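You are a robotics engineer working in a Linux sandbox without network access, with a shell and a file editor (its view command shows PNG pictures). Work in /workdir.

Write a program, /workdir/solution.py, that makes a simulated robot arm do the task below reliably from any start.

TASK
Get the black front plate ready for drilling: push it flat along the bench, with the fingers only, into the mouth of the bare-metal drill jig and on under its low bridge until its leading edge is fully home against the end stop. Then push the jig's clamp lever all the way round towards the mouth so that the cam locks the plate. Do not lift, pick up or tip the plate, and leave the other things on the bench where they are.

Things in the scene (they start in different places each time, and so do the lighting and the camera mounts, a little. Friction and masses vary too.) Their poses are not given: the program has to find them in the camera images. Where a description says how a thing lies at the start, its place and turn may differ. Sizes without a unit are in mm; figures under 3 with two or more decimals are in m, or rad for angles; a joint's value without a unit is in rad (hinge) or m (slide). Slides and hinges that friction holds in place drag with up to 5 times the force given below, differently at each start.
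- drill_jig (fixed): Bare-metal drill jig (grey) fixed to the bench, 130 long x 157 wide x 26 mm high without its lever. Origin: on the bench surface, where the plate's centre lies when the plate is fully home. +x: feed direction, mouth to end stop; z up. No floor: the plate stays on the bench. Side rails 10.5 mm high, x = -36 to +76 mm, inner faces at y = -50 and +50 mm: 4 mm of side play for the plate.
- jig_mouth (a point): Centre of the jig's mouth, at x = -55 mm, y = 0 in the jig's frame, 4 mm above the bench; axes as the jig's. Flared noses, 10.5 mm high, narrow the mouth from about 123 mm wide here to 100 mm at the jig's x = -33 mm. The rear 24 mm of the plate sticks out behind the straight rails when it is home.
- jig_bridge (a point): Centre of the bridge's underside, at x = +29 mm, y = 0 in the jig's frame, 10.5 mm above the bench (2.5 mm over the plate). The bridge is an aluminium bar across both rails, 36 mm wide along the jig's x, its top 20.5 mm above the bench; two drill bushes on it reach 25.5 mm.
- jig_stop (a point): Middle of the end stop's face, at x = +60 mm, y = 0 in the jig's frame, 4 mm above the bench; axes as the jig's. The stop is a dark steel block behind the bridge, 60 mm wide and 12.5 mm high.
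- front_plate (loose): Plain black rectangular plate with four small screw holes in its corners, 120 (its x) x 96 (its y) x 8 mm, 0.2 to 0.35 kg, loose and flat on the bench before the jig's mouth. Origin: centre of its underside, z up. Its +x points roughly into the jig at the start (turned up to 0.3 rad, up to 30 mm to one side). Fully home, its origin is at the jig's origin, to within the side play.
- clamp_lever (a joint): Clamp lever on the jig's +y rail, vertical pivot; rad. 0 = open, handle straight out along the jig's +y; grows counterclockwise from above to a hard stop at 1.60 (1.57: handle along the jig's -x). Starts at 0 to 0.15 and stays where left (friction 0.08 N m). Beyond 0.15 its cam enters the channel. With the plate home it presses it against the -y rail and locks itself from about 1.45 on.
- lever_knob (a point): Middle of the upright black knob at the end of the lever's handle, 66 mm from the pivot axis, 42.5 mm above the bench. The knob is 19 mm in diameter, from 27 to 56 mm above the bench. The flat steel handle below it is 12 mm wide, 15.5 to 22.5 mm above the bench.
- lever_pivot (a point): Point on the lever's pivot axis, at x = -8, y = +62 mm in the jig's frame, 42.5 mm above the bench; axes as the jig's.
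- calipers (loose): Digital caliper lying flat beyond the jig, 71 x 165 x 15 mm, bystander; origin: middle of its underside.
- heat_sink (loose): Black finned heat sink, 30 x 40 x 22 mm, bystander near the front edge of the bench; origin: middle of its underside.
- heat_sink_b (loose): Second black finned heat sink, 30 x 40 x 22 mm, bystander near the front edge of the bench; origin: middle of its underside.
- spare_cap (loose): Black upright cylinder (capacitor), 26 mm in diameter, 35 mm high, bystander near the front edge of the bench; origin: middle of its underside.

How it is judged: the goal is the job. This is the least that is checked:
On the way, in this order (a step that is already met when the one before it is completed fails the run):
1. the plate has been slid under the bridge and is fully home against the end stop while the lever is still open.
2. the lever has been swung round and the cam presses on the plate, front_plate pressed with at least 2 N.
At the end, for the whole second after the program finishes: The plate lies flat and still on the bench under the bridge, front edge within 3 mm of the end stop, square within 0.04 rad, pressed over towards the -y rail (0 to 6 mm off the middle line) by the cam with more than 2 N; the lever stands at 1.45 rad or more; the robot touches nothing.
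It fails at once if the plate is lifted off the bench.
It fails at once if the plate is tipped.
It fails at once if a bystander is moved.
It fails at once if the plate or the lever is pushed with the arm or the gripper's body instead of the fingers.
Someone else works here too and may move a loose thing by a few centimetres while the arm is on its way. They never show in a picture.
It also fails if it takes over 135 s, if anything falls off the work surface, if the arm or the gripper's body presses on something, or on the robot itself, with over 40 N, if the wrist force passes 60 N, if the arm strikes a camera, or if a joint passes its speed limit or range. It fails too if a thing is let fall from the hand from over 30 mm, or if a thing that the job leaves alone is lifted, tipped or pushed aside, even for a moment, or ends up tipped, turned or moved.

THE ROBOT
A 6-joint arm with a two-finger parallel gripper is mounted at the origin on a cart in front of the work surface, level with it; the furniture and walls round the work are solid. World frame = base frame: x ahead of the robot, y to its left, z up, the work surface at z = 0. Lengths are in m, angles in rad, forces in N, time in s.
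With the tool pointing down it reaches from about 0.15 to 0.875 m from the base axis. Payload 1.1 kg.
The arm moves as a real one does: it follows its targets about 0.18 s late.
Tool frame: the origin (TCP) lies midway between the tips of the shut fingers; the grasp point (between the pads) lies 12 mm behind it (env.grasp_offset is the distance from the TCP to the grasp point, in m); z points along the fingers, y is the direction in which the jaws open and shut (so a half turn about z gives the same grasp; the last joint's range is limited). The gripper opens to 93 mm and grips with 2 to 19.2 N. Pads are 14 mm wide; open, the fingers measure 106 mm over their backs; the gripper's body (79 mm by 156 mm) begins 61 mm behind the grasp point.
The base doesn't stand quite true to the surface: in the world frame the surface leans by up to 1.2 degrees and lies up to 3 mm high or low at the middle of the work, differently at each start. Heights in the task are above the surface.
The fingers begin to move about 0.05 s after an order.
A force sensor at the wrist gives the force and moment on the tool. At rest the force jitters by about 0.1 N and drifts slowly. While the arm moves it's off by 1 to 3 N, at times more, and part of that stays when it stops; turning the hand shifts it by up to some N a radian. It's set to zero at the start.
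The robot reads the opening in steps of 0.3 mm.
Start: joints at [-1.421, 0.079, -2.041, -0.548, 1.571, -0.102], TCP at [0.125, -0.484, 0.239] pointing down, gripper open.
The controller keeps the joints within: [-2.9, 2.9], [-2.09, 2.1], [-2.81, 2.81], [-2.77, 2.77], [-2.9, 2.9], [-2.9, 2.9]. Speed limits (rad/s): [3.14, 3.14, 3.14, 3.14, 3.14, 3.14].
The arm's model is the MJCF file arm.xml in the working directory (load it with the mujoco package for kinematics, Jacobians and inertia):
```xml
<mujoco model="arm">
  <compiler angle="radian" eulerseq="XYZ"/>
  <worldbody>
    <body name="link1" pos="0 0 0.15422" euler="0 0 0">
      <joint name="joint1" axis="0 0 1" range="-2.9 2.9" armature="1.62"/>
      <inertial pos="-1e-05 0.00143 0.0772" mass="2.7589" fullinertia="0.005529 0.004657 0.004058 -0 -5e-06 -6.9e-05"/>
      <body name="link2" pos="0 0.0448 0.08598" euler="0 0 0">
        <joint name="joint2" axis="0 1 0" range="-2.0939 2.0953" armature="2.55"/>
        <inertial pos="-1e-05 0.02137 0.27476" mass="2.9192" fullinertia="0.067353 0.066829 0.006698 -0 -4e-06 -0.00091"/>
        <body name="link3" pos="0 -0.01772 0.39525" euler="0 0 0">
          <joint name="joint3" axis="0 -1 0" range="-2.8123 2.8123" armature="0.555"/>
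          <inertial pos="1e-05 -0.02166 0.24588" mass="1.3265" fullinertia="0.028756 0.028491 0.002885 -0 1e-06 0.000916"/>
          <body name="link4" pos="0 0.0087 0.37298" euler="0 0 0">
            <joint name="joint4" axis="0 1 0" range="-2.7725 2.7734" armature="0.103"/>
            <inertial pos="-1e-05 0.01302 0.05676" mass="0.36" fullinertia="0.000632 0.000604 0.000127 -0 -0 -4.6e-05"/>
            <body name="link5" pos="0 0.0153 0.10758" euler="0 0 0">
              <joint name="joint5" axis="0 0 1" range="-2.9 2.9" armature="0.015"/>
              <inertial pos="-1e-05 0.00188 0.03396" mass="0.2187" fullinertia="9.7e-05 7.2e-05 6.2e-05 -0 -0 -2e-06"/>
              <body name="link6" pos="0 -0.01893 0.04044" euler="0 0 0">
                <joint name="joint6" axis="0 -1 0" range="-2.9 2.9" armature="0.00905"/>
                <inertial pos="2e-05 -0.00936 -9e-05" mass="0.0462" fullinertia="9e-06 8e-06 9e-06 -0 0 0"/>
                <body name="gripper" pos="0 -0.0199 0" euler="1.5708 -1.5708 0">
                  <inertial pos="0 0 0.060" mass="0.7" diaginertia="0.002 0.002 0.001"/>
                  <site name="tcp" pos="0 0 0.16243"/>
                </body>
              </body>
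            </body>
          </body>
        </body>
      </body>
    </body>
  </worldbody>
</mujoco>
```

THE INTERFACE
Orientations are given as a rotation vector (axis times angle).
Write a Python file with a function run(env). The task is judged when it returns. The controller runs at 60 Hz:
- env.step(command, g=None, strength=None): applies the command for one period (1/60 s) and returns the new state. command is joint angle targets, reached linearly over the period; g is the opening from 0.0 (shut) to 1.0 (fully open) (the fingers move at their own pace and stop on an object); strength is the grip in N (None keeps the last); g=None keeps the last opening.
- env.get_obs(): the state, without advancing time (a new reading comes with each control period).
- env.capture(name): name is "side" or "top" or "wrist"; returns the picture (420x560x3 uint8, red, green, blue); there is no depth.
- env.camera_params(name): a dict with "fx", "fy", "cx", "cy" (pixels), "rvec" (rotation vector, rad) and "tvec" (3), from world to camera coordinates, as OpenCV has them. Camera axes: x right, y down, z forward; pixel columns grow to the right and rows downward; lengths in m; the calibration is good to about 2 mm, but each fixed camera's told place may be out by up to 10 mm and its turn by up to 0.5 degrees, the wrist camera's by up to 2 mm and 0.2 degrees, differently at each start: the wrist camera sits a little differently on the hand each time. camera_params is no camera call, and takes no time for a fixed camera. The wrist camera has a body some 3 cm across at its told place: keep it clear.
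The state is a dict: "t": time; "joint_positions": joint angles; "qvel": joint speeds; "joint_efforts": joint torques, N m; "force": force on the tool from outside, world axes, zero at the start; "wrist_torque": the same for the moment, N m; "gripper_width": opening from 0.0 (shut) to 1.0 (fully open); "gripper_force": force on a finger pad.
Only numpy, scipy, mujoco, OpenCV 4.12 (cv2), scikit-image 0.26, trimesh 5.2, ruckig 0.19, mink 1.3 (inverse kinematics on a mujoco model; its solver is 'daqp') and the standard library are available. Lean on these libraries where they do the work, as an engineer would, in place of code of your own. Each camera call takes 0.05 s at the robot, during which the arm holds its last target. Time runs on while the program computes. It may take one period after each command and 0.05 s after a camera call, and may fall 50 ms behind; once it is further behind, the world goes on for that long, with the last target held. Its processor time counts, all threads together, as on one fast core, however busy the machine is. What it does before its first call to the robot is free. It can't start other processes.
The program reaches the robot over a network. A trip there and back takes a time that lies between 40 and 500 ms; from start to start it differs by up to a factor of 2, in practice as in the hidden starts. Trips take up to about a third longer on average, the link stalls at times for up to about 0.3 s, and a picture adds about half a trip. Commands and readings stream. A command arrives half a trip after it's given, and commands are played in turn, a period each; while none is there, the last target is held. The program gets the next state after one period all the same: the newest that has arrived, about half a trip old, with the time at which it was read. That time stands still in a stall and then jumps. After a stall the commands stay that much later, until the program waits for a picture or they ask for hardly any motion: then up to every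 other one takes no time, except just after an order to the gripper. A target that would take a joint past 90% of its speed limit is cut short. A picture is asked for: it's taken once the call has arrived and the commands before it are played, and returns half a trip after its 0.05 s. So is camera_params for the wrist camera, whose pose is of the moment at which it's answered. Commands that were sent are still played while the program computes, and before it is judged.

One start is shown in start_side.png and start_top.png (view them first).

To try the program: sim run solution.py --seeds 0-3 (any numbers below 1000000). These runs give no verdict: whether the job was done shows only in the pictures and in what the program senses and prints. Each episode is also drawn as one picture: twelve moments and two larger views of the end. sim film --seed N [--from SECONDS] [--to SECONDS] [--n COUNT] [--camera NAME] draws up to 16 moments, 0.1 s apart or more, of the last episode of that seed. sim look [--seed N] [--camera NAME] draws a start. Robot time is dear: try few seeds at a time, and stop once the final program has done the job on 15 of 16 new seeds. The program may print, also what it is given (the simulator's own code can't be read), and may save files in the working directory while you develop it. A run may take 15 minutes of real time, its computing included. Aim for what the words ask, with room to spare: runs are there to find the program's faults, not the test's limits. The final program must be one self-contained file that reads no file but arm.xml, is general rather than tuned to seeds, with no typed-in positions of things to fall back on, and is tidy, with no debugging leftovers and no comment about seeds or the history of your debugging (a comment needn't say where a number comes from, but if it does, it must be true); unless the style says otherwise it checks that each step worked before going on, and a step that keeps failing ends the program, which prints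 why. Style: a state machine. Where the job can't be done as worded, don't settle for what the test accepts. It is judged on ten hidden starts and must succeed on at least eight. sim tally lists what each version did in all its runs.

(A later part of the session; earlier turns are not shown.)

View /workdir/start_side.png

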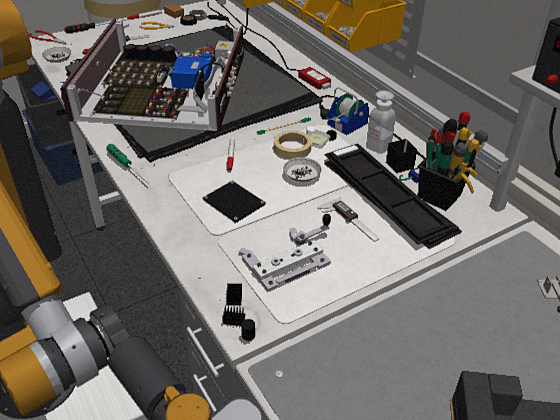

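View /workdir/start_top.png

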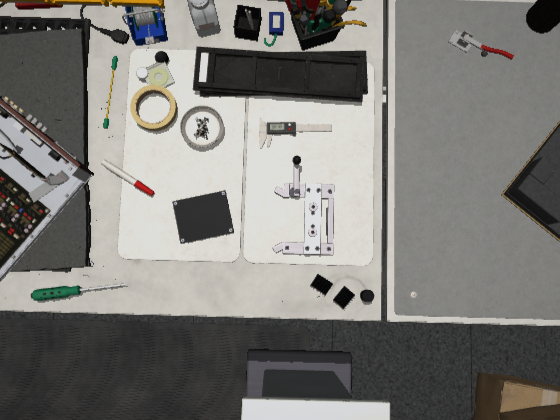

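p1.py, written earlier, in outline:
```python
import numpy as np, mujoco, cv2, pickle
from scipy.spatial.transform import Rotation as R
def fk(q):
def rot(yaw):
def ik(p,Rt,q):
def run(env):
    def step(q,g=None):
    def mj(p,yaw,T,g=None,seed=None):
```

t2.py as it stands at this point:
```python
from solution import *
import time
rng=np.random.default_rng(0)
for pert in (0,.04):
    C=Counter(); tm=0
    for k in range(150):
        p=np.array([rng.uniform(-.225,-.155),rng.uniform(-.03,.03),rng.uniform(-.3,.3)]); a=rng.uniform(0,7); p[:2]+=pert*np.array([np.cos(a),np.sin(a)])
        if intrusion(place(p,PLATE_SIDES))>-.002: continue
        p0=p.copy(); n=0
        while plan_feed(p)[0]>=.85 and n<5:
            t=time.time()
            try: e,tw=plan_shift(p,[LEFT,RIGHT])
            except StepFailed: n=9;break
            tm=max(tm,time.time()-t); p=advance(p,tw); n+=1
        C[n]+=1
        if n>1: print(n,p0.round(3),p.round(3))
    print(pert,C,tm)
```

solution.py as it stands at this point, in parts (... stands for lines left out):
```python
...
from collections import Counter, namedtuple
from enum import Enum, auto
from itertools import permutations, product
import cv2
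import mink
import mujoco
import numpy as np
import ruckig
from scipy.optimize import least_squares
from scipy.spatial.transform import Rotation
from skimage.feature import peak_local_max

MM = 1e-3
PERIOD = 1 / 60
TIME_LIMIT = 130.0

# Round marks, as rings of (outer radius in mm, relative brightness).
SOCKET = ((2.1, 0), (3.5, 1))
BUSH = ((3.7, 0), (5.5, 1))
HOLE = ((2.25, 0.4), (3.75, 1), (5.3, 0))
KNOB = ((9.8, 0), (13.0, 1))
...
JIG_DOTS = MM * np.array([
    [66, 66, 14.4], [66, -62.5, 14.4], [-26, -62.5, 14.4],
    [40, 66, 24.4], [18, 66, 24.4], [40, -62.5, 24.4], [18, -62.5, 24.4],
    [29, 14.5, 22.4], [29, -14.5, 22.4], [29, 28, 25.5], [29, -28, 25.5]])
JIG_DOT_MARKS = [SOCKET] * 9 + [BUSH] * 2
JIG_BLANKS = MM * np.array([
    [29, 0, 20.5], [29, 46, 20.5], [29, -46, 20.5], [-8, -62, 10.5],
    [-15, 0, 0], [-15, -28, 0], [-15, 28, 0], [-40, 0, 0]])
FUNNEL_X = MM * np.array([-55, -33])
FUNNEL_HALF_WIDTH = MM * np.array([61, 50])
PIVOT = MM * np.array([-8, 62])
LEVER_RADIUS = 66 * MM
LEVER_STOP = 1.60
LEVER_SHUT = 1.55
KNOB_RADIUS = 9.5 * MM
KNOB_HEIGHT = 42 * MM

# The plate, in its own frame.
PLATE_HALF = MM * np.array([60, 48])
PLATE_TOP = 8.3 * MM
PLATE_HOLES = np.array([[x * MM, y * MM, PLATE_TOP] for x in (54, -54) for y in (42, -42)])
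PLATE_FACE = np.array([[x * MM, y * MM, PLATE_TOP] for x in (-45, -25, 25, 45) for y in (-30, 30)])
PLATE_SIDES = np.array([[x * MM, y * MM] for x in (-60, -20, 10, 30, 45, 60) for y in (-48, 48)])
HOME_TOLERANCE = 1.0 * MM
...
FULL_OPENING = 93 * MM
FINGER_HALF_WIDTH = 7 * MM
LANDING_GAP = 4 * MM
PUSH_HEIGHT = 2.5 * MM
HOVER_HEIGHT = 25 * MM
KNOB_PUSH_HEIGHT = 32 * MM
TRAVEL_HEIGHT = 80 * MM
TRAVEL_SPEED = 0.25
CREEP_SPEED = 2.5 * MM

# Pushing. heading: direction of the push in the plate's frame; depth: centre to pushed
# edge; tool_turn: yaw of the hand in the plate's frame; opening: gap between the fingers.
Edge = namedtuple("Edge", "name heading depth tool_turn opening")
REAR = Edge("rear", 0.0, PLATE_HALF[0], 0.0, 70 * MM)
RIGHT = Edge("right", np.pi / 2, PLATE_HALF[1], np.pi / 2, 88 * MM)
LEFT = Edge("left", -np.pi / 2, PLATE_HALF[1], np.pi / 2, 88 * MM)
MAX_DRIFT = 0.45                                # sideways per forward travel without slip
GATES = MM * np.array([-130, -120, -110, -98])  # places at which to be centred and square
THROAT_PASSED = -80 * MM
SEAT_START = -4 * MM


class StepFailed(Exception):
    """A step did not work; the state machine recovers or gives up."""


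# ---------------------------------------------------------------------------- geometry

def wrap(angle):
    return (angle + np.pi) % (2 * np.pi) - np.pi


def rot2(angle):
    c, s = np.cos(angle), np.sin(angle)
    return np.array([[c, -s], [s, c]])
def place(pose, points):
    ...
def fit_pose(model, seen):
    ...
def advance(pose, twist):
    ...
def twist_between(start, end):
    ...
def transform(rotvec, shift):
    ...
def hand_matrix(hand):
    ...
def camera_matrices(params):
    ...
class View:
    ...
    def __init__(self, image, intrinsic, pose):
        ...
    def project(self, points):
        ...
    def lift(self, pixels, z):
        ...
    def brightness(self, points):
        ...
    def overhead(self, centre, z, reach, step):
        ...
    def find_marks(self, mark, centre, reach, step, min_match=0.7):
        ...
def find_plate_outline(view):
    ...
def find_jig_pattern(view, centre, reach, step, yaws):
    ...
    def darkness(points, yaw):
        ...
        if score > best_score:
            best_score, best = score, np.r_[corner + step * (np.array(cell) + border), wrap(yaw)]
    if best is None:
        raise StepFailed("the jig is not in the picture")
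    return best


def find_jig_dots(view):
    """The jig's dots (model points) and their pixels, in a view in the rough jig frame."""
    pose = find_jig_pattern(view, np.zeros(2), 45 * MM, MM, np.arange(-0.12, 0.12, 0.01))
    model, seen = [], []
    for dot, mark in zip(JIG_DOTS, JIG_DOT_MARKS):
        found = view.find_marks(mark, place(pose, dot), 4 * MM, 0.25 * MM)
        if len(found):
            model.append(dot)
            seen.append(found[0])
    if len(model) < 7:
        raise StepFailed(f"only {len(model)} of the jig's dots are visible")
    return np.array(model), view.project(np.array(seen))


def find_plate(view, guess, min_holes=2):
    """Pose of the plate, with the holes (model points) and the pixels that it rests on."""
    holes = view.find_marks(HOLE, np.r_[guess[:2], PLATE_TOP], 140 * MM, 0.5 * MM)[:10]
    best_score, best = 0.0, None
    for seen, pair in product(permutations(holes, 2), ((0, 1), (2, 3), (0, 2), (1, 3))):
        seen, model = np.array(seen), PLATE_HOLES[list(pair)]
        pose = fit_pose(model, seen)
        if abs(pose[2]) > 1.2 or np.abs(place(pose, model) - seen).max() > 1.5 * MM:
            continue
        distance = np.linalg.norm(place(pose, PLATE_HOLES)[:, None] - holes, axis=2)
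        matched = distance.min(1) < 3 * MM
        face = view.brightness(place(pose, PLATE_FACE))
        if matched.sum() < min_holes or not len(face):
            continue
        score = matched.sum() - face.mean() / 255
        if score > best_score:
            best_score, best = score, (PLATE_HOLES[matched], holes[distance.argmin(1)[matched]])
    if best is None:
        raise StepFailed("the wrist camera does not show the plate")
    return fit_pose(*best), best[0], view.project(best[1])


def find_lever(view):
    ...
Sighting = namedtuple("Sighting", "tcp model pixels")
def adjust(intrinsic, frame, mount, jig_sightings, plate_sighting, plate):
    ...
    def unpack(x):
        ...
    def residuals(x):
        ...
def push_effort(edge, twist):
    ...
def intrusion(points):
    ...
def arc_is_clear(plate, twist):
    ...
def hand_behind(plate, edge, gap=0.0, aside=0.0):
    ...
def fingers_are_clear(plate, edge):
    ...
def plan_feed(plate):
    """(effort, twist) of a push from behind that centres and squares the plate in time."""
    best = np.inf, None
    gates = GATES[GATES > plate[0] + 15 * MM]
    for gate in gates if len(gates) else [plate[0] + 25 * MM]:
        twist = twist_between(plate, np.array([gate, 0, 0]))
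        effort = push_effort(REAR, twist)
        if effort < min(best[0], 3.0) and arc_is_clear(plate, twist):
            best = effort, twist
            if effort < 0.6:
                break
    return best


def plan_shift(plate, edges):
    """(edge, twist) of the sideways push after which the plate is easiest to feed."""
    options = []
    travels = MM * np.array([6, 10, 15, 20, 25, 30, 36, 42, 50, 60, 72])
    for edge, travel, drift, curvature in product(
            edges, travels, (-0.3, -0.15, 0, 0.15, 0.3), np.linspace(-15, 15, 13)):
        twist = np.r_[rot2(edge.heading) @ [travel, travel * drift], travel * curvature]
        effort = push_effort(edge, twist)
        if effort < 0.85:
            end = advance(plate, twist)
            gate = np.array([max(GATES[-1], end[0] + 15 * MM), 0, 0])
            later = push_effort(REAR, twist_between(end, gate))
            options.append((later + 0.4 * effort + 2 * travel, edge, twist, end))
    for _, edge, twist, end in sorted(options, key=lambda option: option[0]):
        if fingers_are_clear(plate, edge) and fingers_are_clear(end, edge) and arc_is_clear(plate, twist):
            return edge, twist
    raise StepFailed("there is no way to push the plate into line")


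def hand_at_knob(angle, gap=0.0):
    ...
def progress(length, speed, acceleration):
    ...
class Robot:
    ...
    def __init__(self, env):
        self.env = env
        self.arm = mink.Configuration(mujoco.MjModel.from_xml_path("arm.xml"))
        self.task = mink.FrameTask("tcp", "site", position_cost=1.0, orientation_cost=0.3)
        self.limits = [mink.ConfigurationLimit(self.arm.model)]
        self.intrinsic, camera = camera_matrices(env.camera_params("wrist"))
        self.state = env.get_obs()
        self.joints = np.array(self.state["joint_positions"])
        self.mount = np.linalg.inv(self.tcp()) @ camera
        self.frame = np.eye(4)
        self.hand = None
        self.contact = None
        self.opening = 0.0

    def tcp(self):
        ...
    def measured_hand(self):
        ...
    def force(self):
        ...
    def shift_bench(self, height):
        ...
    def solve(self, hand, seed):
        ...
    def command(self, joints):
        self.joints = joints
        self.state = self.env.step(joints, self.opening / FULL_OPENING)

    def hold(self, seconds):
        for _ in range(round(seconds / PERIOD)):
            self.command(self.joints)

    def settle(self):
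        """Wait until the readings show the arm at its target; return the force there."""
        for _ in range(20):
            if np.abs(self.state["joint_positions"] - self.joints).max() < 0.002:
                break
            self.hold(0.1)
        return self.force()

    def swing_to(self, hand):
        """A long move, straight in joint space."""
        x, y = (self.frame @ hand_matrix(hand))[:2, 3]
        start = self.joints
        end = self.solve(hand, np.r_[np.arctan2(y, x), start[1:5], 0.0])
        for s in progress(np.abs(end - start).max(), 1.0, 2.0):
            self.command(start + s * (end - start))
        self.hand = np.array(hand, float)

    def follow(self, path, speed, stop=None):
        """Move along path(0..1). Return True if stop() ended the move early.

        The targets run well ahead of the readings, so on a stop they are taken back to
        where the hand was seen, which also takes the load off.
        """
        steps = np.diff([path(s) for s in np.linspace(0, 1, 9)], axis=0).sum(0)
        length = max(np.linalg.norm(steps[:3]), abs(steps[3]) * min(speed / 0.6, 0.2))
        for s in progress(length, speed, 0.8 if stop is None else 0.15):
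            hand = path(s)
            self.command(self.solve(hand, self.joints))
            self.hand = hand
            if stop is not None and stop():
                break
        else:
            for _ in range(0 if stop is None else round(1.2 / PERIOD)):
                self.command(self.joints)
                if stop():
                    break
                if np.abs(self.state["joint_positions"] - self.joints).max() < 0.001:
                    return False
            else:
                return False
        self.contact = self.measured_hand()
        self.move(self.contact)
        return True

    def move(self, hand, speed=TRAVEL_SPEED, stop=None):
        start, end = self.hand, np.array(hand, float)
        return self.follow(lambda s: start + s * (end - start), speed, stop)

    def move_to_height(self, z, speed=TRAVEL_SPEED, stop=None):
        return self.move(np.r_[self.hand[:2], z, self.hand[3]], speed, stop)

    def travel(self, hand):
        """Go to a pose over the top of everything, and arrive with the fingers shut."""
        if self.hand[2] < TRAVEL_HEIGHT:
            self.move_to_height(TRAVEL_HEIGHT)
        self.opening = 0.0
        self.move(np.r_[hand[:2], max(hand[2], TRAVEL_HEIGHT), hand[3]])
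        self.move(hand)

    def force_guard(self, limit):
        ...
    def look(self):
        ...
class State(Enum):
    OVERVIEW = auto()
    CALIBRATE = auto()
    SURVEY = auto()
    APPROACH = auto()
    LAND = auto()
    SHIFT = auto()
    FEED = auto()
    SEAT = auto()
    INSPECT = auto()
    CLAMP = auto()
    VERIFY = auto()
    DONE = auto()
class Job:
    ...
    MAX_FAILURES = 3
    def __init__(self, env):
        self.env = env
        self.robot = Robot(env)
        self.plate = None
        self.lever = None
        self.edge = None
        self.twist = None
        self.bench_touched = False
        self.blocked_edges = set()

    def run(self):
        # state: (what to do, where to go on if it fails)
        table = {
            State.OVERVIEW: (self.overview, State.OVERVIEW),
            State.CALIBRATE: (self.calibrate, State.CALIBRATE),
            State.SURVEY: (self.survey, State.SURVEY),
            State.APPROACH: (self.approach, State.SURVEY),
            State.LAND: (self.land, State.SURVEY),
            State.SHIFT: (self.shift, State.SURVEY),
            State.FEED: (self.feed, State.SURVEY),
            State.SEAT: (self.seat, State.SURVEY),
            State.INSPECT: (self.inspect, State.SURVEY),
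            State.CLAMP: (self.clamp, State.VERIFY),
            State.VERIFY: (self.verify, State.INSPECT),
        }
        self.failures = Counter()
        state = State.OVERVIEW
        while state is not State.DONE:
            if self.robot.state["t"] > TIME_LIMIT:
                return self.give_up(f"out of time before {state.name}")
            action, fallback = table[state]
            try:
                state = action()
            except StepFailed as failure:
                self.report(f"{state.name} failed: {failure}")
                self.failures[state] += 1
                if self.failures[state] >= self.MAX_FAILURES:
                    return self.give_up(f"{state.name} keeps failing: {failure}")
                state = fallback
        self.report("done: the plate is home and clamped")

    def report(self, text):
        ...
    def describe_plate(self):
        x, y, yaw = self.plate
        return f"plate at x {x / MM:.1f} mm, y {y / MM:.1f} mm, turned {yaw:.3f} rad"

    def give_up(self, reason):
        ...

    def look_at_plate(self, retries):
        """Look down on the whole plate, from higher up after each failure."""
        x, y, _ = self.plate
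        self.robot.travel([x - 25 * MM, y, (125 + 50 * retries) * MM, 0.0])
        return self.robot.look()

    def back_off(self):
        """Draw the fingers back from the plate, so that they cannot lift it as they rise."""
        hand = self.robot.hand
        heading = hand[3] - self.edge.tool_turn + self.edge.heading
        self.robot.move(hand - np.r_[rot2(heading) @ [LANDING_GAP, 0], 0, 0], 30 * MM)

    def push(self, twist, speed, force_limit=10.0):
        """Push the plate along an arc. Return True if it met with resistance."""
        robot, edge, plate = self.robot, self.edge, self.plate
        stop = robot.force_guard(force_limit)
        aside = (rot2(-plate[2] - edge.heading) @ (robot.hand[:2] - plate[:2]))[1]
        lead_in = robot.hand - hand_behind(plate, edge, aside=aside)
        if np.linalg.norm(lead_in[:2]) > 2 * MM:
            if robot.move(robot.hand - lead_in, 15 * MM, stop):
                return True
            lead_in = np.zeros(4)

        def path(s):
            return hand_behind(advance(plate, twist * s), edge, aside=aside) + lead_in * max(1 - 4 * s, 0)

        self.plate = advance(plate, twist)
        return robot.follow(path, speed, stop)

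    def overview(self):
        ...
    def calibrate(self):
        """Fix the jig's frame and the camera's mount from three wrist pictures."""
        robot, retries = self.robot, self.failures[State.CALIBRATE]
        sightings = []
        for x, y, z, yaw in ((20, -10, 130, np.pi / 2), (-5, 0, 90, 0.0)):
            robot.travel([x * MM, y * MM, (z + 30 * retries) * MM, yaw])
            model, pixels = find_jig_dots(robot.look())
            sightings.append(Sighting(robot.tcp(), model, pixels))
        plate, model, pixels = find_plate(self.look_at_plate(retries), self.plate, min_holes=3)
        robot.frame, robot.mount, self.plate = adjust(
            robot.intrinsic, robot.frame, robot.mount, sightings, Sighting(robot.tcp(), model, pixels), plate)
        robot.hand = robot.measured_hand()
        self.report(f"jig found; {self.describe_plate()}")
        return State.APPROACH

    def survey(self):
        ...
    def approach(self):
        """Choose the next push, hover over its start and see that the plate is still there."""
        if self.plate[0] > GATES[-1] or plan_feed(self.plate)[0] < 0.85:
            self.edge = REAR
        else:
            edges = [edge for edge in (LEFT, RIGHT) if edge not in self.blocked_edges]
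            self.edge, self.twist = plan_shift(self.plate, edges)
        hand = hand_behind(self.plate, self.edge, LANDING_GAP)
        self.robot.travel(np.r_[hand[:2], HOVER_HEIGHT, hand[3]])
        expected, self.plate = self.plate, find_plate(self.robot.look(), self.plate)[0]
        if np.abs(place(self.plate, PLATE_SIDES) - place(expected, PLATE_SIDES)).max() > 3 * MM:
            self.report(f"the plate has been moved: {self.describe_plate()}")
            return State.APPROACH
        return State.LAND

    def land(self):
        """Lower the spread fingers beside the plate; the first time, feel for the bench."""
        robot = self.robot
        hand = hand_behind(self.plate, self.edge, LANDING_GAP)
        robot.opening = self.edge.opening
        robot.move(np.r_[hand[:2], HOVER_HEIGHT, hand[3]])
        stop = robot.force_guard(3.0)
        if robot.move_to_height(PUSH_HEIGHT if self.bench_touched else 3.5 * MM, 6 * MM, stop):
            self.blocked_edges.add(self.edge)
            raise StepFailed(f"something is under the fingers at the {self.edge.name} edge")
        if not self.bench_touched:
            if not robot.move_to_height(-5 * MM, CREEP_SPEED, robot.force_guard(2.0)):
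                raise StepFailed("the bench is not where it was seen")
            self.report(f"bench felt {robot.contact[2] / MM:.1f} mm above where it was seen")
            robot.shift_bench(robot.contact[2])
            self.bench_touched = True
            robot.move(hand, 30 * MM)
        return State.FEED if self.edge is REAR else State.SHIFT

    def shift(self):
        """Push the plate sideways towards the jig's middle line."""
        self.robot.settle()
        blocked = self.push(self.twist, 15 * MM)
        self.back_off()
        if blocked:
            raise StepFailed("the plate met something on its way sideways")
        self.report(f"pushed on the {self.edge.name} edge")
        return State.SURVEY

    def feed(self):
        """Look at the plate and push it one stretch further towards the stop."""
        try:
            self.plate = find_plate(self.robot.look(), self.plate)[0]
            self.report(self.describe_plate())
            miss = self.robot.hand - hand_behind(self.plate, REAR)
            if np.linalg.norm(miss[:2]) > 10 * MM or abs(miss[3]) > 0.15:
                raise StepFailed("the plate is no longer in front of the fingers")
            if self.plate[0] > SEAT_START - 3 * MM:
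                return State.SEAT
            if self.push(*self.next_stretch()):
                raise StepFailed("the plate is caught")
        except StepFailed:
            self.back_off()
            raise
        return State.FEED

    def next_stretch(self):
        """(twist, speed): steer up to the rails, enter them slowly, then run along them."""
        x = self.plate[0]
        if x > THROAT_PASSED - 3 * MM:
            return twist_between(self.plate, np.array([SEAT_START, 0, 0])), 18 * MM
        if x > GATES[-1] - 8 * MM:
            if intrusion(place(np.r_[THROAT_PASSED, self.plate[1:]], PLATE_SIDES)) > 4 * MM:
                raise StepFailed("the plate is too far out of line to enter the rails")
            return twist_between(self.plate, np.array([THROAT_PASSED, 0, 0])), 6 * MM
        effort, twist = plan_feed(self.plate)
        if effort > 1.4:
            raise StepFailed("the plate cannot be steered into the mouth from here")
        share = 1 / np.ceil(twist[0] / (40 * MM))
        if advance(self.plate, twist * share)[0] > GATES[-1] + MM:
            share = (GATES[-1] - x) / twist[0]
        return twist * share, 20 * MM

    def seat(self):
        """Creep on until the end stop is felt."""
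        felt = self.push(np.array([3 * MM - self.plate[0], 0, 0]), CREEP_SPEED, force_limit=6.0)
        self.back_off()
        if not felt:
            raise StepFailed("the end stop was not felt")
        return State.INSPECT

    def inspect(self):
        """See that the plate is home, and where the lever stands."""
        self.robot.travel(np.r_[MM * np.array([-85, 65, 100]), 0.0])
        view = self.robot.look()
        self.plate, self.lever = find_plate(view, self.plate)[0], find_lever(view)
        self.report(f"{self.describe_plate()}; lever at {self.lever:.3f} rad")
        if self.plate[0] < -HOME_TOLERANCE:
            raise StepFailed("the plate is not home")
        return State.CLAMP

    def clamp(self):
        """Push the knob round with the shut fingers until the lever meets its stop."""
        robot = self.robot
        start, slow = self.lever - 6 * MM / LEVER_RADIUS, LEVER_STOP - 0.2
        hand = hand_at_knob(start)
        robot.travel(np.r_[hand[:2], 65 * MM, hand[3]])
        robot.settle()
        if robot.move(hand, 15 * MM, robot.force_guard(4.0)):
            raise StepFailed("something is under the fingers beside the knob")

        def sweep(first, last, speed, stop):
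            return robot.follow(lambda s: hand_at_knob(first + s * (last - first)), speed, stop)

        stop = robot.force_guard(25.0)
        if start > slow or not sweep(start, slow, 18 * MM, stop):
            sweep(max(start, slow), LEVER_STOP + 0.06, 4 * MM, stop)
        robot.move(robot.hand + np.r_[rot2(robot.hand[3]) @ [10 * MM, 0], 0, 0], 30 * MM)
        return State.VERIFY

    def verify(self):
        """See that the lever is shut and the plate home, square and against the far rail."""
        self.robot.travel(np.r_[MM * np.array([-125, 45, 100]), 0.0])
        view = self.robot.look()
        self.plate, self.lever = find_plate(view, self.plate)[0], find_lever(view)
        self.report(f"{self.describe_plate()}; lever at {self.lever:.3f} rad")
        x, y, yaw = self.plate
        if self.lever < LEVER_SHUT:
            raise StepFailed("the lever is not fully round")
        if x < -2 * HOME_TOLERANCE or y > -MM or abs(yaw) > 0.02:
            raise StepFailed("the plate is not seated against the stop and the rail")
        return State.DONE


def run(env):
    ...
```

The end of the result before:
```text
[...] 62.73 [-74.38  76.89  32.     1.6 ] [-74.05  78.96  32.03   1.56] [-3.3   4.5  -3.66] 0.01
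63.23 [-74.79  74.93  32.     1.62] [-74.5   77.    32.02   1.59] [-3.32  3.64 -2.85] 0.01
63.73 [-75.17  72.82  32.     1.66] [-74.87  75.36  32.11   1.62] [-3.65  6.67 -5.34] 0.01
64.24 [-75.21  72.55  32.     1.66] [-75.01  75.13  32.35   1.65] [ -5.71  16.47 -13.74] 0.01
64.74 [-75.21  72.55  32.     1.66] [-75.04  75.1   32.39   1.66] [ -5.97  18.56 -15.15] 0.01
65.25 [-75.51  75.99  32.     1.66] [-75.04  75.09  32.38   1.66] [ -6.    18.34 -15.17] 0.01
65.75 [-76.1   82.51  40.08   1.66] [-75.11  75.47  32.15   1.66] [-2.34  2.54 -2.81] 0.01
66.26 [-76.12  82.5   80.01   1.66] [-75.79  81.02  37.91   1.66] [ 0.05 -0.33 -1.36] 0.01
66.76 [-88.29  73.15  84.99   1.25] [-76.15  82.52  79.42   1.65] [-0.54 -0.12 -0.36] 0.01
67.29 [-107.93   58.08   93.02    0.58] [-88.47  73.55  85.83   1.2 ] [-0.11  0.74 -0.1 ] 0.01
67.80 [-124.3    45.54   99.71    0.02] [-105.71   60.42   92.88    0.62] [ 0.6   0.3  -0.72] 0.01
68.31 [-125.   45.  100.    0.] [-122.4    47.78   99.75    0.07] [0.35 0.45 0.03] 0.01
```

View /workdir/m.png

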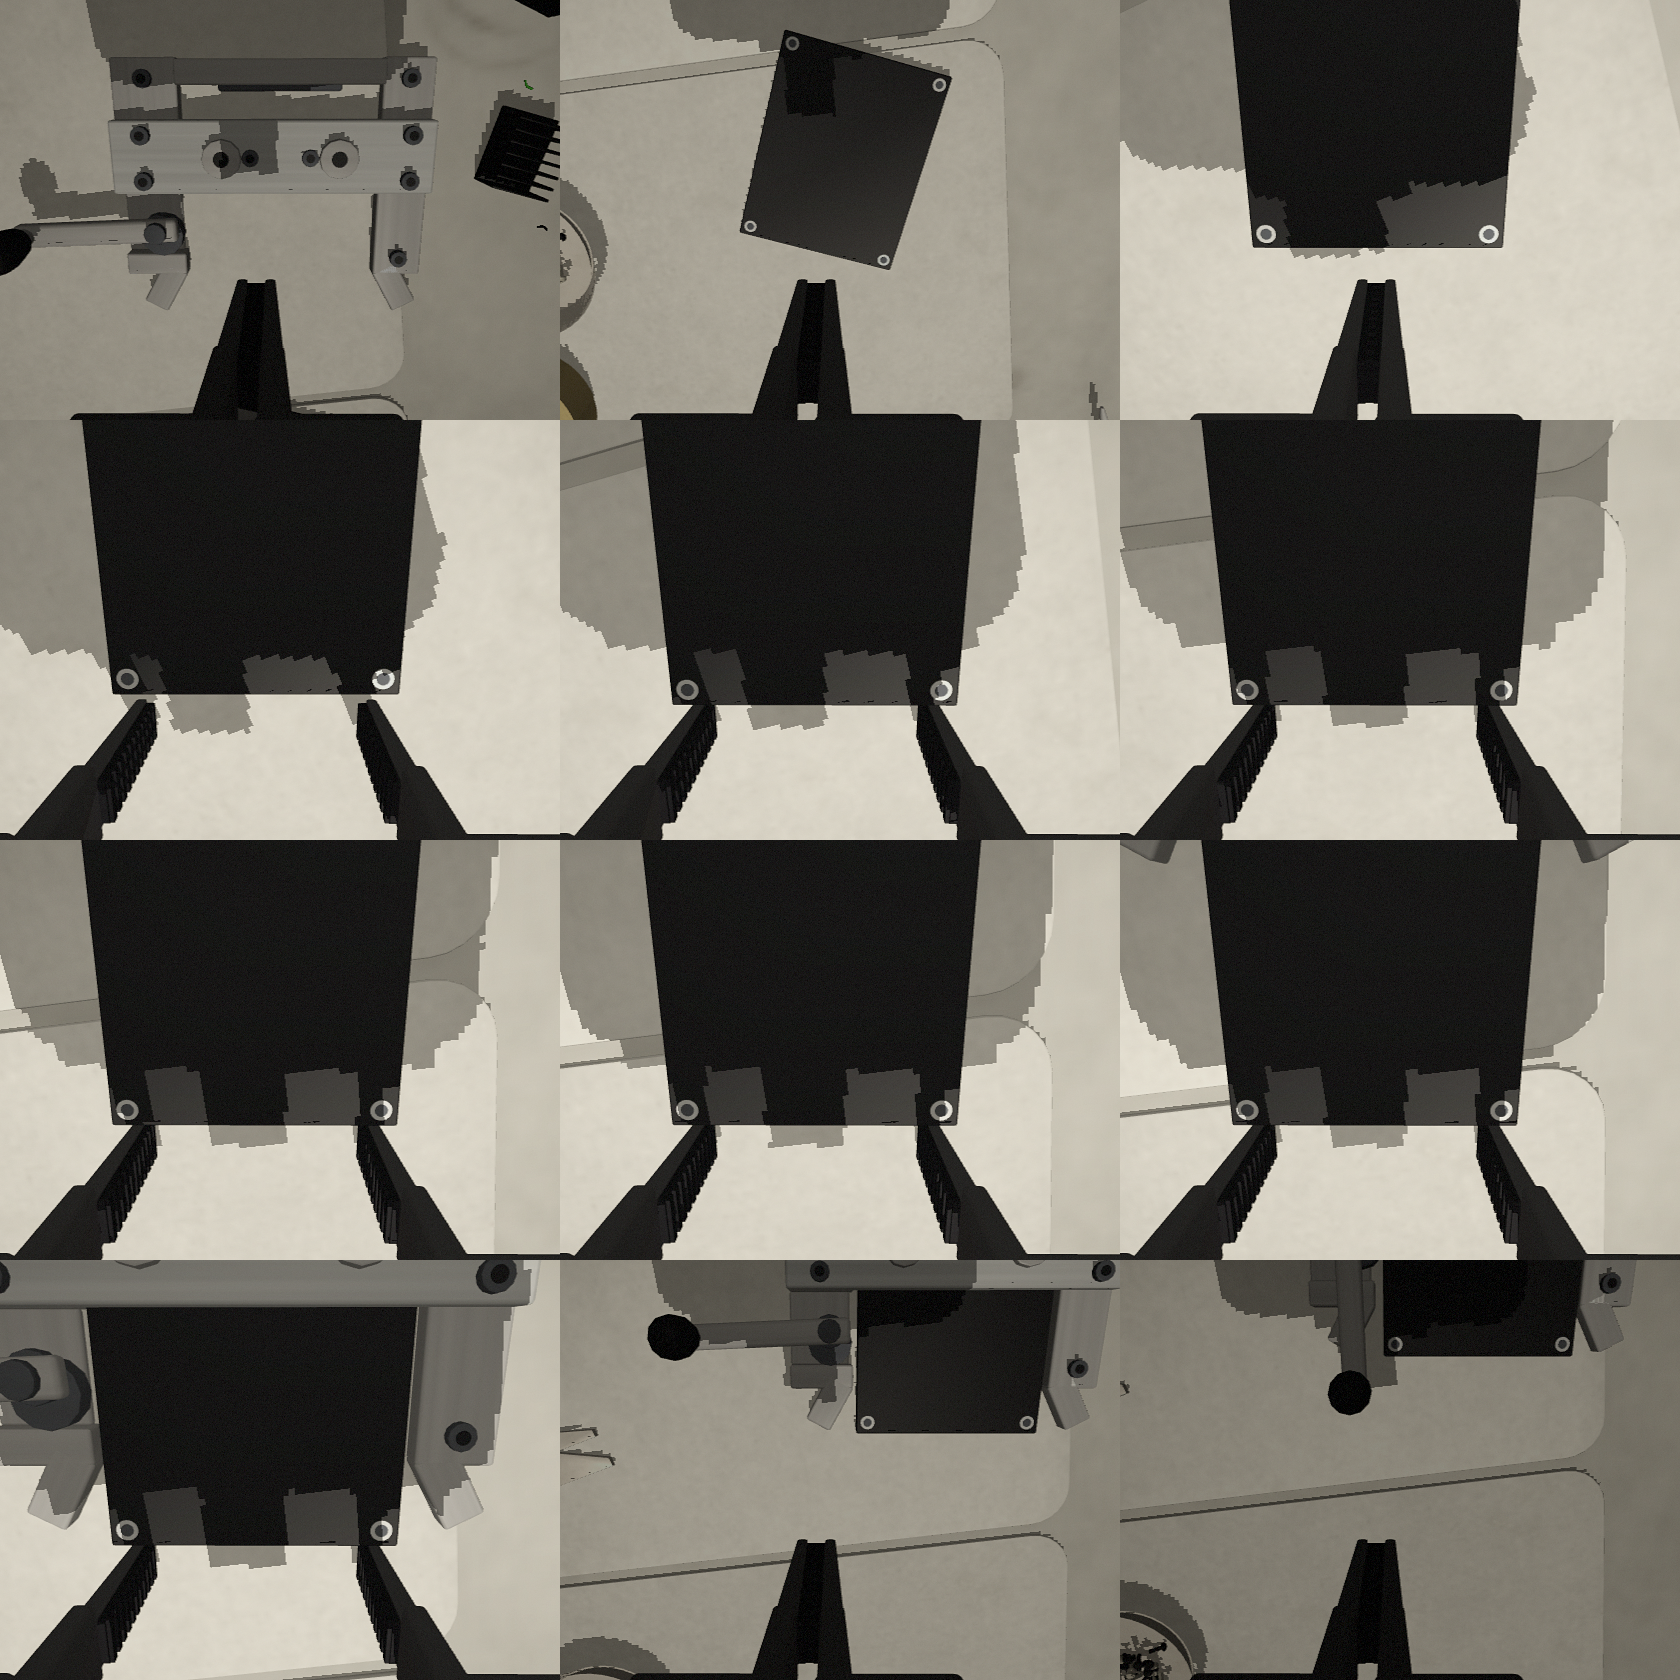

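```bash
cd /workdir; cat > t3.py <<'E'
from solution import *
import pickle,glob
from p1 import fk
from scipy.ndimage import map_coordinates as mc
np.set_printoptions(precision=0,suppress=True,linewidth=220)
L,pics,F,M,K=pickle.load(open(sorted(glob.glob('dat/r_*'))[0],'rb'))
def view(i):
    P,R=fk(pics[i][2]['joint_positions']); T=np.eye(4);T[:3,:3]=R;T[:3,3]=P
    return View(pics[i][1],K,np.linalg.inv(F)@T@M)
outs=[]
for i in (2,-3,-1):
    v=view(i); g,c=v.overhead(np.array([0,0.]),.0105,.09,.0002); o=cv2.cvtColor(np.clip(g*1.4,0,255).astype('u1'),cv2.COLOR_GRAY2BGR)
    f=lambda x,y:(int((x+90)*5),int((y+90)*5))
    for y in(50,-50,-75,82): cv2.line(o,f(-60,y),f(-20,y),(0,0,255)); cv2.line(o,f(52,y),f(85,y),(0,0,255))
    for x in(-55,-36,60,76): cv2.line(o,f(x,-70),f(x,70),(0,0,255))
    outs.append(o[::-1,100:900 if i==2 else 550])
cv2.imwrite('m.png',np.hstack(outs))
E
python t3.py
```

View /workdir/m.png

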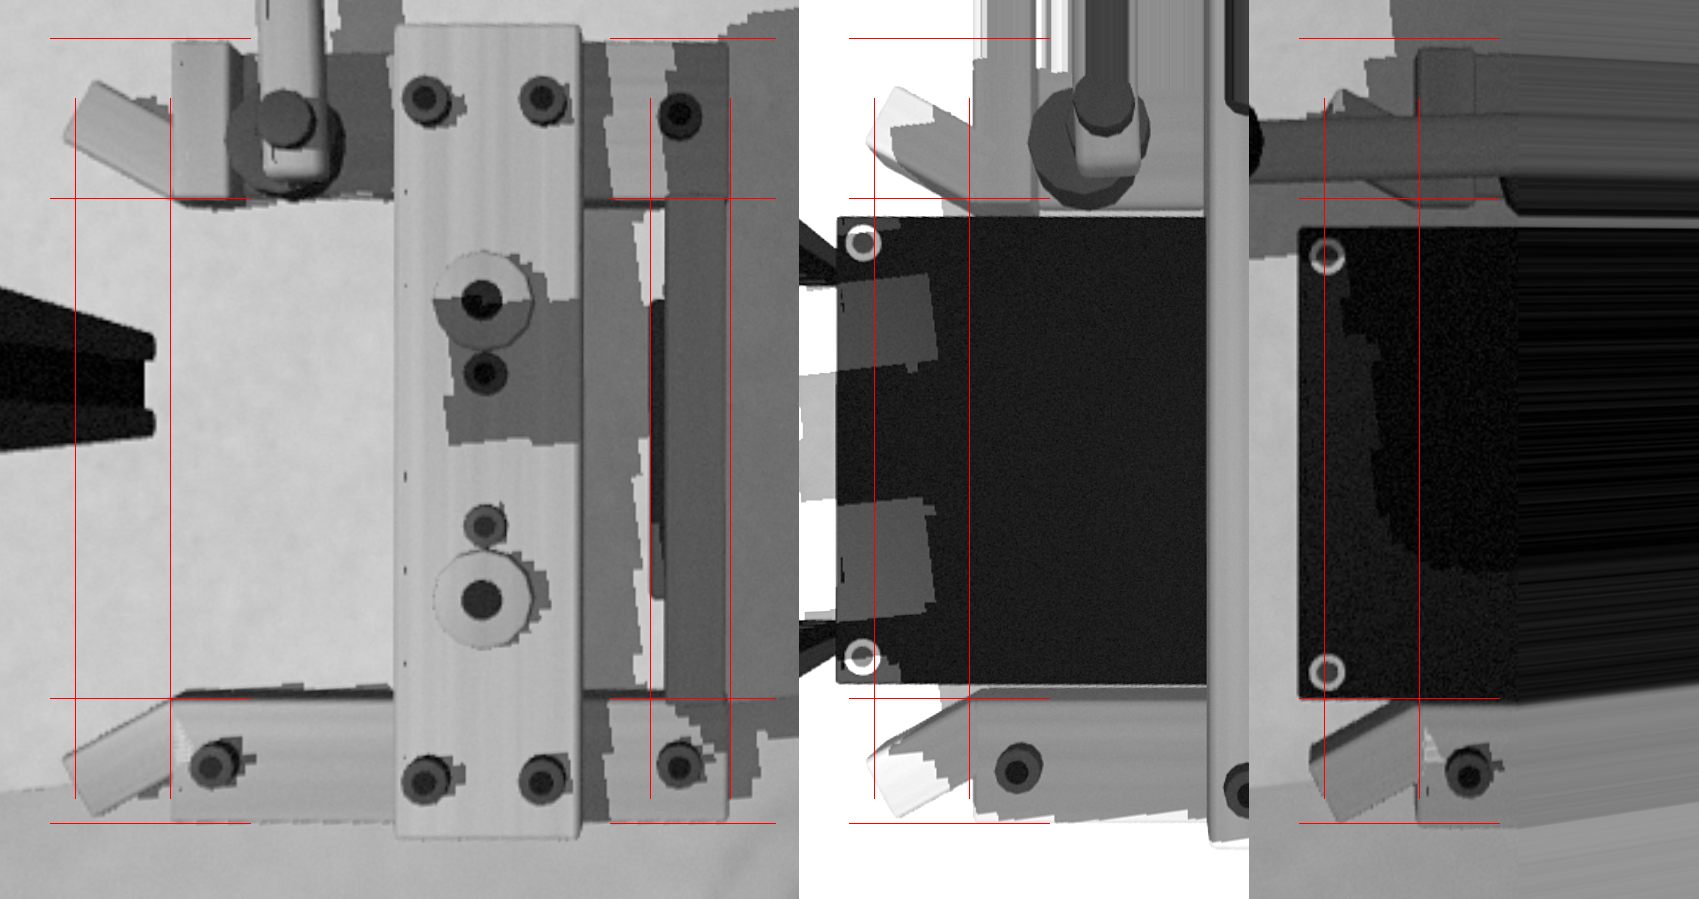

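```bash
cd /workdir; cat > t4.py <<'E'
from solution import *
import pickle,glob,sys
from p1 import fk
np.set_printoptions(precision=2,suppress=True,linewidth=220)
L,pics,F,M,K=pickle.load(open(sorted(glob.glob('dat/r_*'))[int(sys.argv[1])],'rb'))
print(M[:3,3]*1000,Rotation.from_matrix(M[:3,:3]).as_rotvec()*1000,F[:3,2]*1000,F[:3,3])
for i in range(1,len(pics)):
    P,R=fk(pics[i][2]['joint_positions']); T=np.eye(4);T[:3,:3]=R;T[:3,3]=P
    v=View(pics[i][1],K,np.linalg.inv(F)@T@M); s=''
    for k,(d,m) in enumerate(zip(JIG_DOTS,JIG_DOT_MARKS)):
        u=v.project(d)
        if 5<u[0]<555 and 5<u[1]<415:
            f=v.find_marks(m,d,.004,.00025)
            if len(f): s+=f' {k}{(f[0]-d)[:2]*1000}'
    if s: print(i,v.eye*1000,pics[i][2]['qvel'],s)
E
python t4.py 0
```

```text
[  75.05    6.89 -142.66] [-222.88 -224.34 1559.22] [ -0.93 -15.29 999.88] [ 0.5   0.05 -0.  ]
1 [ 20.35  73.91 275.01] [ 0.  0. -0.  0. -0. -0.]  0[-0.15 -0.02] 1[-0.04  0.07] 2[ 0.16 -0.02] 3[-0.05 -0.05] 4[-0.01 -0.07] 5[0.11 0.07] 7[-0.03  0.01] 8[0.06 0.03] 9[-0.04  0.  ] 10[0.06 0.08]
2 [ 63.98   1.74 235.26] [-0.  0.  0. -0.  0.  0.]  0[0.03 0.01] 1[-0.03 -0.05] 2[-0.17 -0.02] 3[0.1 0.1] 4[0.07 0.11] 5[-0.01 -0.  ] 6[ 0.01 -0.04] 7[-0.05  0.01] 8[ 0.   -0.01] 9[-0.01 -0.15] 10[0.02 0.02]
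11 [  4.01  -7.21 145.22] [ 0.  0.  0. -0. -0. -0.]  2[ 0.56 -0.46] 6[ 0.6  -0.35]
12 [ -9.94  58.03 242.68] [-0.  0.  0.  0. -0.  0.]  2[-0.06 -0.63] 4[-0.25 -0.51] 6[-0.08 -0.55]
13 [-49.84  38.24 242.67] [ 0. -0. -0.  0.  0.  0.]  2[-0.25 -1.33]
```

```bash
cd /workdir; python - <<'E'
s=open('solution.py').read()
def rep(a,b,n=1):
    global s
    assert s.count(a)==n,(a,s.count(a)); s=s.replace(a,b)
def between(a,b,new):
    global s
    i=s.index(a); j=s.index(b,i); s=s[:i]+new+s[j:]
rep("TIME_LIMIT = 130.0","TIME_LIMIT = 128.0")
rep("LEVER_STOP = 1.60\n","LEVER_OPEN = 0.20\nLEVER_STOP = 1.60\n")
between("MAX_DRIFT =","\n\nclass StepFailed",'''REAR_NARROW = REAR._replace(opening=20 * MM)
NUDGE = np.array([25 * MM, 0, 0])
MAX_DRIFT = 0.45  # sideways per forward travel, before the fingers may slip

# Places of the plate's centre along the jig's x.
GATES = MM * np.array([-130, -116, -98])  # where it may be made centred and square
FUNNEL_ENTERED = -113 * MM
THROAT_PASSED = -80 * MM
SEAT_START = -4 * MM
''')
rep('''recovers or gives up."""
''','''recovers or gives up."""


class Hopeless(StepFailed):
    """A failure that trying again cannot mend."""
''')
between("def find_jig_dots","def find_plate(",'''def find_jig_dots(view, pose, at_least):
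    """The jig's dots that are visible near a pose of the jig: model points and seen points."""
    model, seen = [], []
    for dot, mark in zip(JIG_DOTS, JIG_DOT_MARKS):
        found = view.find_marks(mark, place(pose, dot), 4 * MM, 0.25 * MM)
        if len(found):
            model.append(dot)
            seen.append(found[0])
    if len(model) < at_least:
        raise StepFailed(f"only {len(model)} of the jig's dots are visible")
    return np.array(model), np.array(seen)


''')
rep("140 * MM, 0.5 * MM)[:10]","140 * MM, 0.5 * MM, 0.6)[:10]")
rep('''    gates = GATES[GATES > plate[0] + 15 * MM]
    for gate in gates if len(gates) else [plate[0] + 25 * MM]:
''','''    for gate in GATES[GATES >= min(plate[0] + 15 * MM, GATES[-1])]:
''')
rep("effort < min(best[0], 3.0) and","effort < best[0] and")
between("    def settle(self):","    def swing_to",'''    def settle(self, stop=None):
        """Wait for the readings to show the arm at its target. Return True if stop() came first."""
        for _ in range(round(1.2 / PERIOD)):
            self.command(self.joints)
            if stop is not None and stop():
                return True
            if np.abs(self.state["joint_positions"] - self.joints).max() < 0.001:
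                break
        return False

''')
between("    def follow(self","    def move(self",'''    def follow(self, path, speed, stop=None):
        """Move along path(0..1). Return True if stop() ended the move.

        The targets run well ahead of the readings, so on a stop they are taken back to
        where the hand was seen, which also takes the load off.
        """
        change = path(1.0) - path(0.0)
        points = np.array([path(s)[:3] for s in np.linspace(0, 1, 9)])
        length = max(np.linalg.norm(np.diff(points, axis=0), axis=1).sum(),
                     abs(change[3]) * min(speed / 0.6, 0.2))
        stopped = False
        for s in progress(length, speed, 0.8 if stop is None else 0.15):
            self.command(self.solve(path(s), self.joints))
            self.hand = path(s)
            stopped = stop is not None and stop()
            if stopped:
                break
        if stop is not None and (stopped or self.settle(stop)):
            self.move(self.measured_hand())
            return True
        return False

''')
rep("        self.contact = None\n","")
rep('''            self.report(f"bench felt {robot.contact[2] / MM:.1f} mm above where it was seen")
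            robot.shift_bench(robot.contact[2])''','''            self.report(f"bench felt {robot.hand[2] / MM:.1f} mm above where it was seen")
            robot.shift_bench(robot.hand[2])''')
rep('''    def travel(self, hand):''','''    def back_off(self, heading, distance):
        """Draw back from a thing pushed along heading, so as not to drag it when rising."""
        self.settle()
        self.move(np.r_[self.measured_hand()[:2] - rot2(heading) @ [distance, 0], self.hand[2:]], 30 * MM)
        self.hold(0.3)

    def travel(self, hand):''')
between("    def back_off(self):","    def push(self",'''    def leave_plate(self):
        heading = self.robot.hand[3] - self.edge.tool_turn + self.edge.heading
        self.robot.back_off(heading, LANDING_GAP)

    def look_at_jig(self, retries):
        """Find the plate and the lever, measured from the jig's dots in the same picture."""
        self.robot.travel(np.r_[MM * np.array([-75, 60, 115 + 25 * retries]), 0.0])
        view = self.robot.look()
        model, seen = find_jig_dots(view, np.zeros(3), at_least=2)
        view.eye += np.median(model - seen, axis=0)
        self.plate, self.lever = find_plate(view, self.plate)[0], find_lever(view)
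        self.report(f"{self.describe_plate()}; lever at {self.lever:.3f} rad")

''')
s=s.replace("self.back_off()","self.leave_plate()")
rep("        self.blocked_edges = set()\n","        self.landing_blocked = False\n        self.failures = Counter()\n")
rep("        self.failures = Counter()\n        state =","        state =")
rep("State.CLAMP: (self.clamp, State.VERIFY)","State.CLAMP: (self.clamp, State.INSPECT)")
rep('''            except StepFailed as failure:
                self.report''','''            except Hopeless as failure:
                return self.give_up(failure)
            except StepFailed as failure:
                self.report''')
rep('''            model, pixels = find_jig_dots(robot.look())
            sightings.append(Sighting(robot.tcp(), model, pixels))''','''            view = robot.look()
            jig = find_jig_pattern(view, np.zeros(2), 45 * MM, MM, np.arange(-0.12, 0.12, 0.01))
            model, seen = find_jig_dots(view, jig, at_least=7)
            sightings.append(Sighting(robot.tcp(), model, view.project(seen)))''')
between("        if self.plate[0] > GATES[-1] or","        hand = hand_behind(self.plate, self.edge, LANDING_GAP)\n        self.robot.travel",'''        if self.landing_blocked and arc_is_clear(self.plate, NUDGE):
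            self.edge, self.twist = REAR_NARROW, NUDGE
        elif self.plate[0] > FUNNEL_ENTERED or plan_feed(self.plate)[0] < 0.85:
            self.edge = REAR
        else:
            self.edge, self.twist = plan_shift(self.plate)
''')
rep("def plan_shift(plate, edges):","def plan_shift(plate):")
rep("            edges, travels,","            (LEFT, RIGHT), travels,")
rep('''        stop = robot.force_guard(3.0)
        if robot.move_to_height(PUSH_HEIGHT if self.bench_touched else 3.5 * MM, 6 * MM, stop):
            self.blocked_edges.add(self.edge)
''','''        height = PUSH_HEIGHT if self.bench_touched else 3.5 * MM
        self.landing_blocked = robot.move_to_height(height, 6 * MM, robot.force_guard(4.0))
        if self.landing_blocked:
''')
rep('''"""Push the plate sideways towards the jig's middle line."""''','''"""Make one planned push that brings the plate to a better start."""''')
rep("the plate met something on its way sideways","the plate met something on its way")
between("        if x > GATES[-1] - 8 * MM:","    def seat(self)",'''        effort, twist = plan_feed(self.plate)
        if x < GATES[-1] - 5 * MM and effort < 1.4:
            return twist / np.ceil(twist[0] / (40 * MM)), 20 * MM
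        if x > FUNNEL_ENTERED:
            return twist_between(self.plate, np.array([THROAT_PASSED, 0, 0])), 8 * MM
        raise StepFailed("the plate cannot be steered into the mouth from here")

''')
rep("np.array([3 * MM - self.plate[0], 0, 0]), CREEP_SPEED, force_limit=6.0)","np.array([6 * MM - self.plate[0], 0, 0]), CREEP_SPEED, force_limit=5.0)")
between("        self.robot.travel(np.r_[MM * np.array([-85","        return State.CLAMP",'''        self.look_at_jig(self.failures[State.INSPECT])
        if self.plate[0] < -HOME_TOLERANCE:
            if self.lever > LEVER_OPEN:
                raise Hopeless("the plate is not home, and the cam is in its way")
            raise StepFailed("the plate is not home")
''')
rep("LEVER_STOP + 0.06, 4 * MM","LEVER_STOP + 0.05, 5 * MM")
rep("        robot.move(robot.hand + np.r_[rot2(robot.hand[3]) @ [10 * MM, 0], 0, 0], 30 * MM)\n","        robot.back_off(robot.hand[3] + np.pi, 6 * MM)\n")
between("        self.robot.travel(np.r_[MM * np.array([-125","        x, y, yaw = self.plate\n        if self.lever",'''        self.look_at_jig(self.failures[State.VERIFY])
''')
rep('''        if x < -2 * HOME_TOLERANCE or y > -MM or abs(yaw) > 0.02:
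            raise StepFailed("the plate is not seated''','''        if x < -2 * HOME_TOLERANCE or y > -MM or abs(yaw) > 0.02:
            raise Hopeless("the plate is not seated''')
open('solution.py','w').write(s)
E
sed -i 's/plan_shift(p,\[LEFT,RIGHT\])/plan_shift(p)/; s/while plan_feed/while p[0]<FUNNEL_ENTERED and plan_feed/; s/        if n>1:/        if pert==0 and n==1 and k<60: print(p0.round(3),e.name,p.round(3),plan_feed(p)[0])\n        if n>1:/' t2.py; python t2.py; cat solution.py tail.py > dev.py; sim run dev.py --seeds 38,13,35
```

```text
[-0.18  -0.014 -0.275] right [-0.174  0.005 -0.075] 0.18437960452111626
[-0.168  0.025  0.064] left [-0.167 -0.     0.001] 0.011310783821381518
[-0.187  0.026  0.19 ] left [-0.184 -0.004  0.04 ] 0.1083753262618825
[-0.191  0.023  0.26 ] left [-0.184 -0.001  0.01 ] 0.02271969250724753
[-0.164 -0.026 -0.098] right [-0.163 -0.002  0.027] 0.07333360773009111
[-0.182  0.03   0.269] left [-0.175 -0.006  0.089] 0.17851958073959018
[-0.215  0.028  0.234] left [-0.207 -0.001  0.009] 0.013698638808081746
[-0.178  0.028  0.255] left [-0.17  -0.001  0.03 ] 0.049736139407004165
[-0.165 -0.015 -0.215] right [-0.159  0.004 -0.065] 0.24785961109818294
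[-0.161 -0.022 -0.256] right [-0.154  0.002 -0.006] 0.1675759887947451
0 Counter({0: 129, 1: 21}) 0.3474240303039551
0.04 Counter({0: 85, 1: 64}) 0.2985513210296631
seed 38: ran (86.91 s, 0.28 s of it while the program computed)
  peaks (forces smoothed over 0.04 s; joint_speed as a share of its limit): {'wrist_N': 23.02, 'joint_speed': 0.41}
  printed:
      9.4 s  jig found; plate at x -164.5 mm, y -27.2 mm, turned -0.002 rad
     20.1 s  bench felt -0.9 mm above where it was seen
     24.5 s  SHIFT failed: the plate met something on its way
     28.1 s  plate at x -163.7 mm, y -20.9 mm, turned -0.004 rad
     36.0 s  plate at x -163.2 mm, y -21.0 mm, turned -0.005 rad
     40.7 s  plate at x -130.2 mm, y -10.5 mm, turned -0.006 rad
     44.1 s  plate at x -97.9 mm, y -0.1 mm, turned -0.002 rad
     48.7 s  plate at x -81.1 mm, y 0.8 mm, turned -0.001 rad
     55.3 s  plate at x -4.9 mm, y -0.0 mm, turned -0.000 rad
     63.7 s  plate at x -0.0 mm, y 0.2 mm, turned 0.000 rad; lever at 0.068 rad
     85.4 s  plate at x -0.0 mm, y -2.0 mm, turned -0.000 rad; lever at 1.601 rad
     85.4 s  done: the plate is home and clamped
seed 13: ran (71.95 s, 0.17 s of it while the program computed)
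  peaks (forces smoothed over 0.04 s; joint_speed as a share of its limit): {'wrist_N': 10.76, 'joint_speed': 0.41}
  printed:
      9.7 s  jig found; plate at x -188.2 mm, y 25.0 mm, turned -0.166 rad
     19.2 s  bench felt -1.2 mm above where it was seen
     20.4 s  plate at x -187.8 mm, y 25.3 mm, turned -0.166 rad
     25.3 s  plate at x -152.4 mm, y 11.1 mm, turned -0.084 rad
     29.0 s  plate at x -115.9 mm, y -0.1 mm, turned -0.001 rad
     31.6 s  plate at x -97.9 mm, y -0.0 mm, turned -0.001 rad
     35.3 s  plate at x -80.0 mm, y -0.0 mm, turned -0.001 rad
     41.4 s  plate at x -3.9 mm, y 0.0 mm, turned -0.000 rad
     48.8 s  plate at x 0.0 mm, y -0.2 mm, turned 0.001 rad; lever at 0.081 rad
     70.4 s  plate at x 0.0 mm, y -2.1 mm, turned -0.001 rad; lever at 1.602 rad
     70.4 s  done: the plate is home and clamped
seed 35: ran (73.26 s, 0.22 s of it while the program computed)
  peaks (forces smoothed over 0.04 s; joint_speed as a share of its limit): {'wrist_N': 20.79, 'joint_speed': 0.41}
  printed:
      9.5 s  jig found; plate at x -222.9 mm, y -28.9 mm, turned 0.245 rad
     18.1 s  bench felt 0.9 mm above where it was seen
     19.2 s  plate at x -222.4 mm, y -28.9 mm, turned 0.245 rad
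     23.6 s  plate at x -192.1 mm, y -17.1 mm, turned 0.165 rad
     26.9 s  plate at x -161.2 mm, y -7.0 mm, turned 0.083 rad
     30.1 s  plate at x -130.0 mm, y -0.2 mm, turned 0.001 rad
     33.4 s  plate at x -98.0 mm, y 0.1 mm, turned 0.001 rad
     37.2 s  plate at x -80.0 mm, y 0.1 mm, turned 0.001 rad
     43.0 s  plate at x -4.1 mm, y 0.1 mm, turned 0.001 rad
     50.6 s  plate at x -0.1 mm, y 0.5 mm, turned 0.003 rad; lever at 0.122 rad
     71.7 s  plate at x -0.1 mm, y -2.0 mm, turned -0.000 rad; lever at 1.601 rad
     71.7 s  done: the plate is home and clamped
seed 13 drawn, picture: /workdir/pics/film_7_13.png
seed 35 drawn, picture: /workdir/pics/film_7_35.png
seed 38 drawn, picture: /workdir/pics/film_7_38.png
3 run
```

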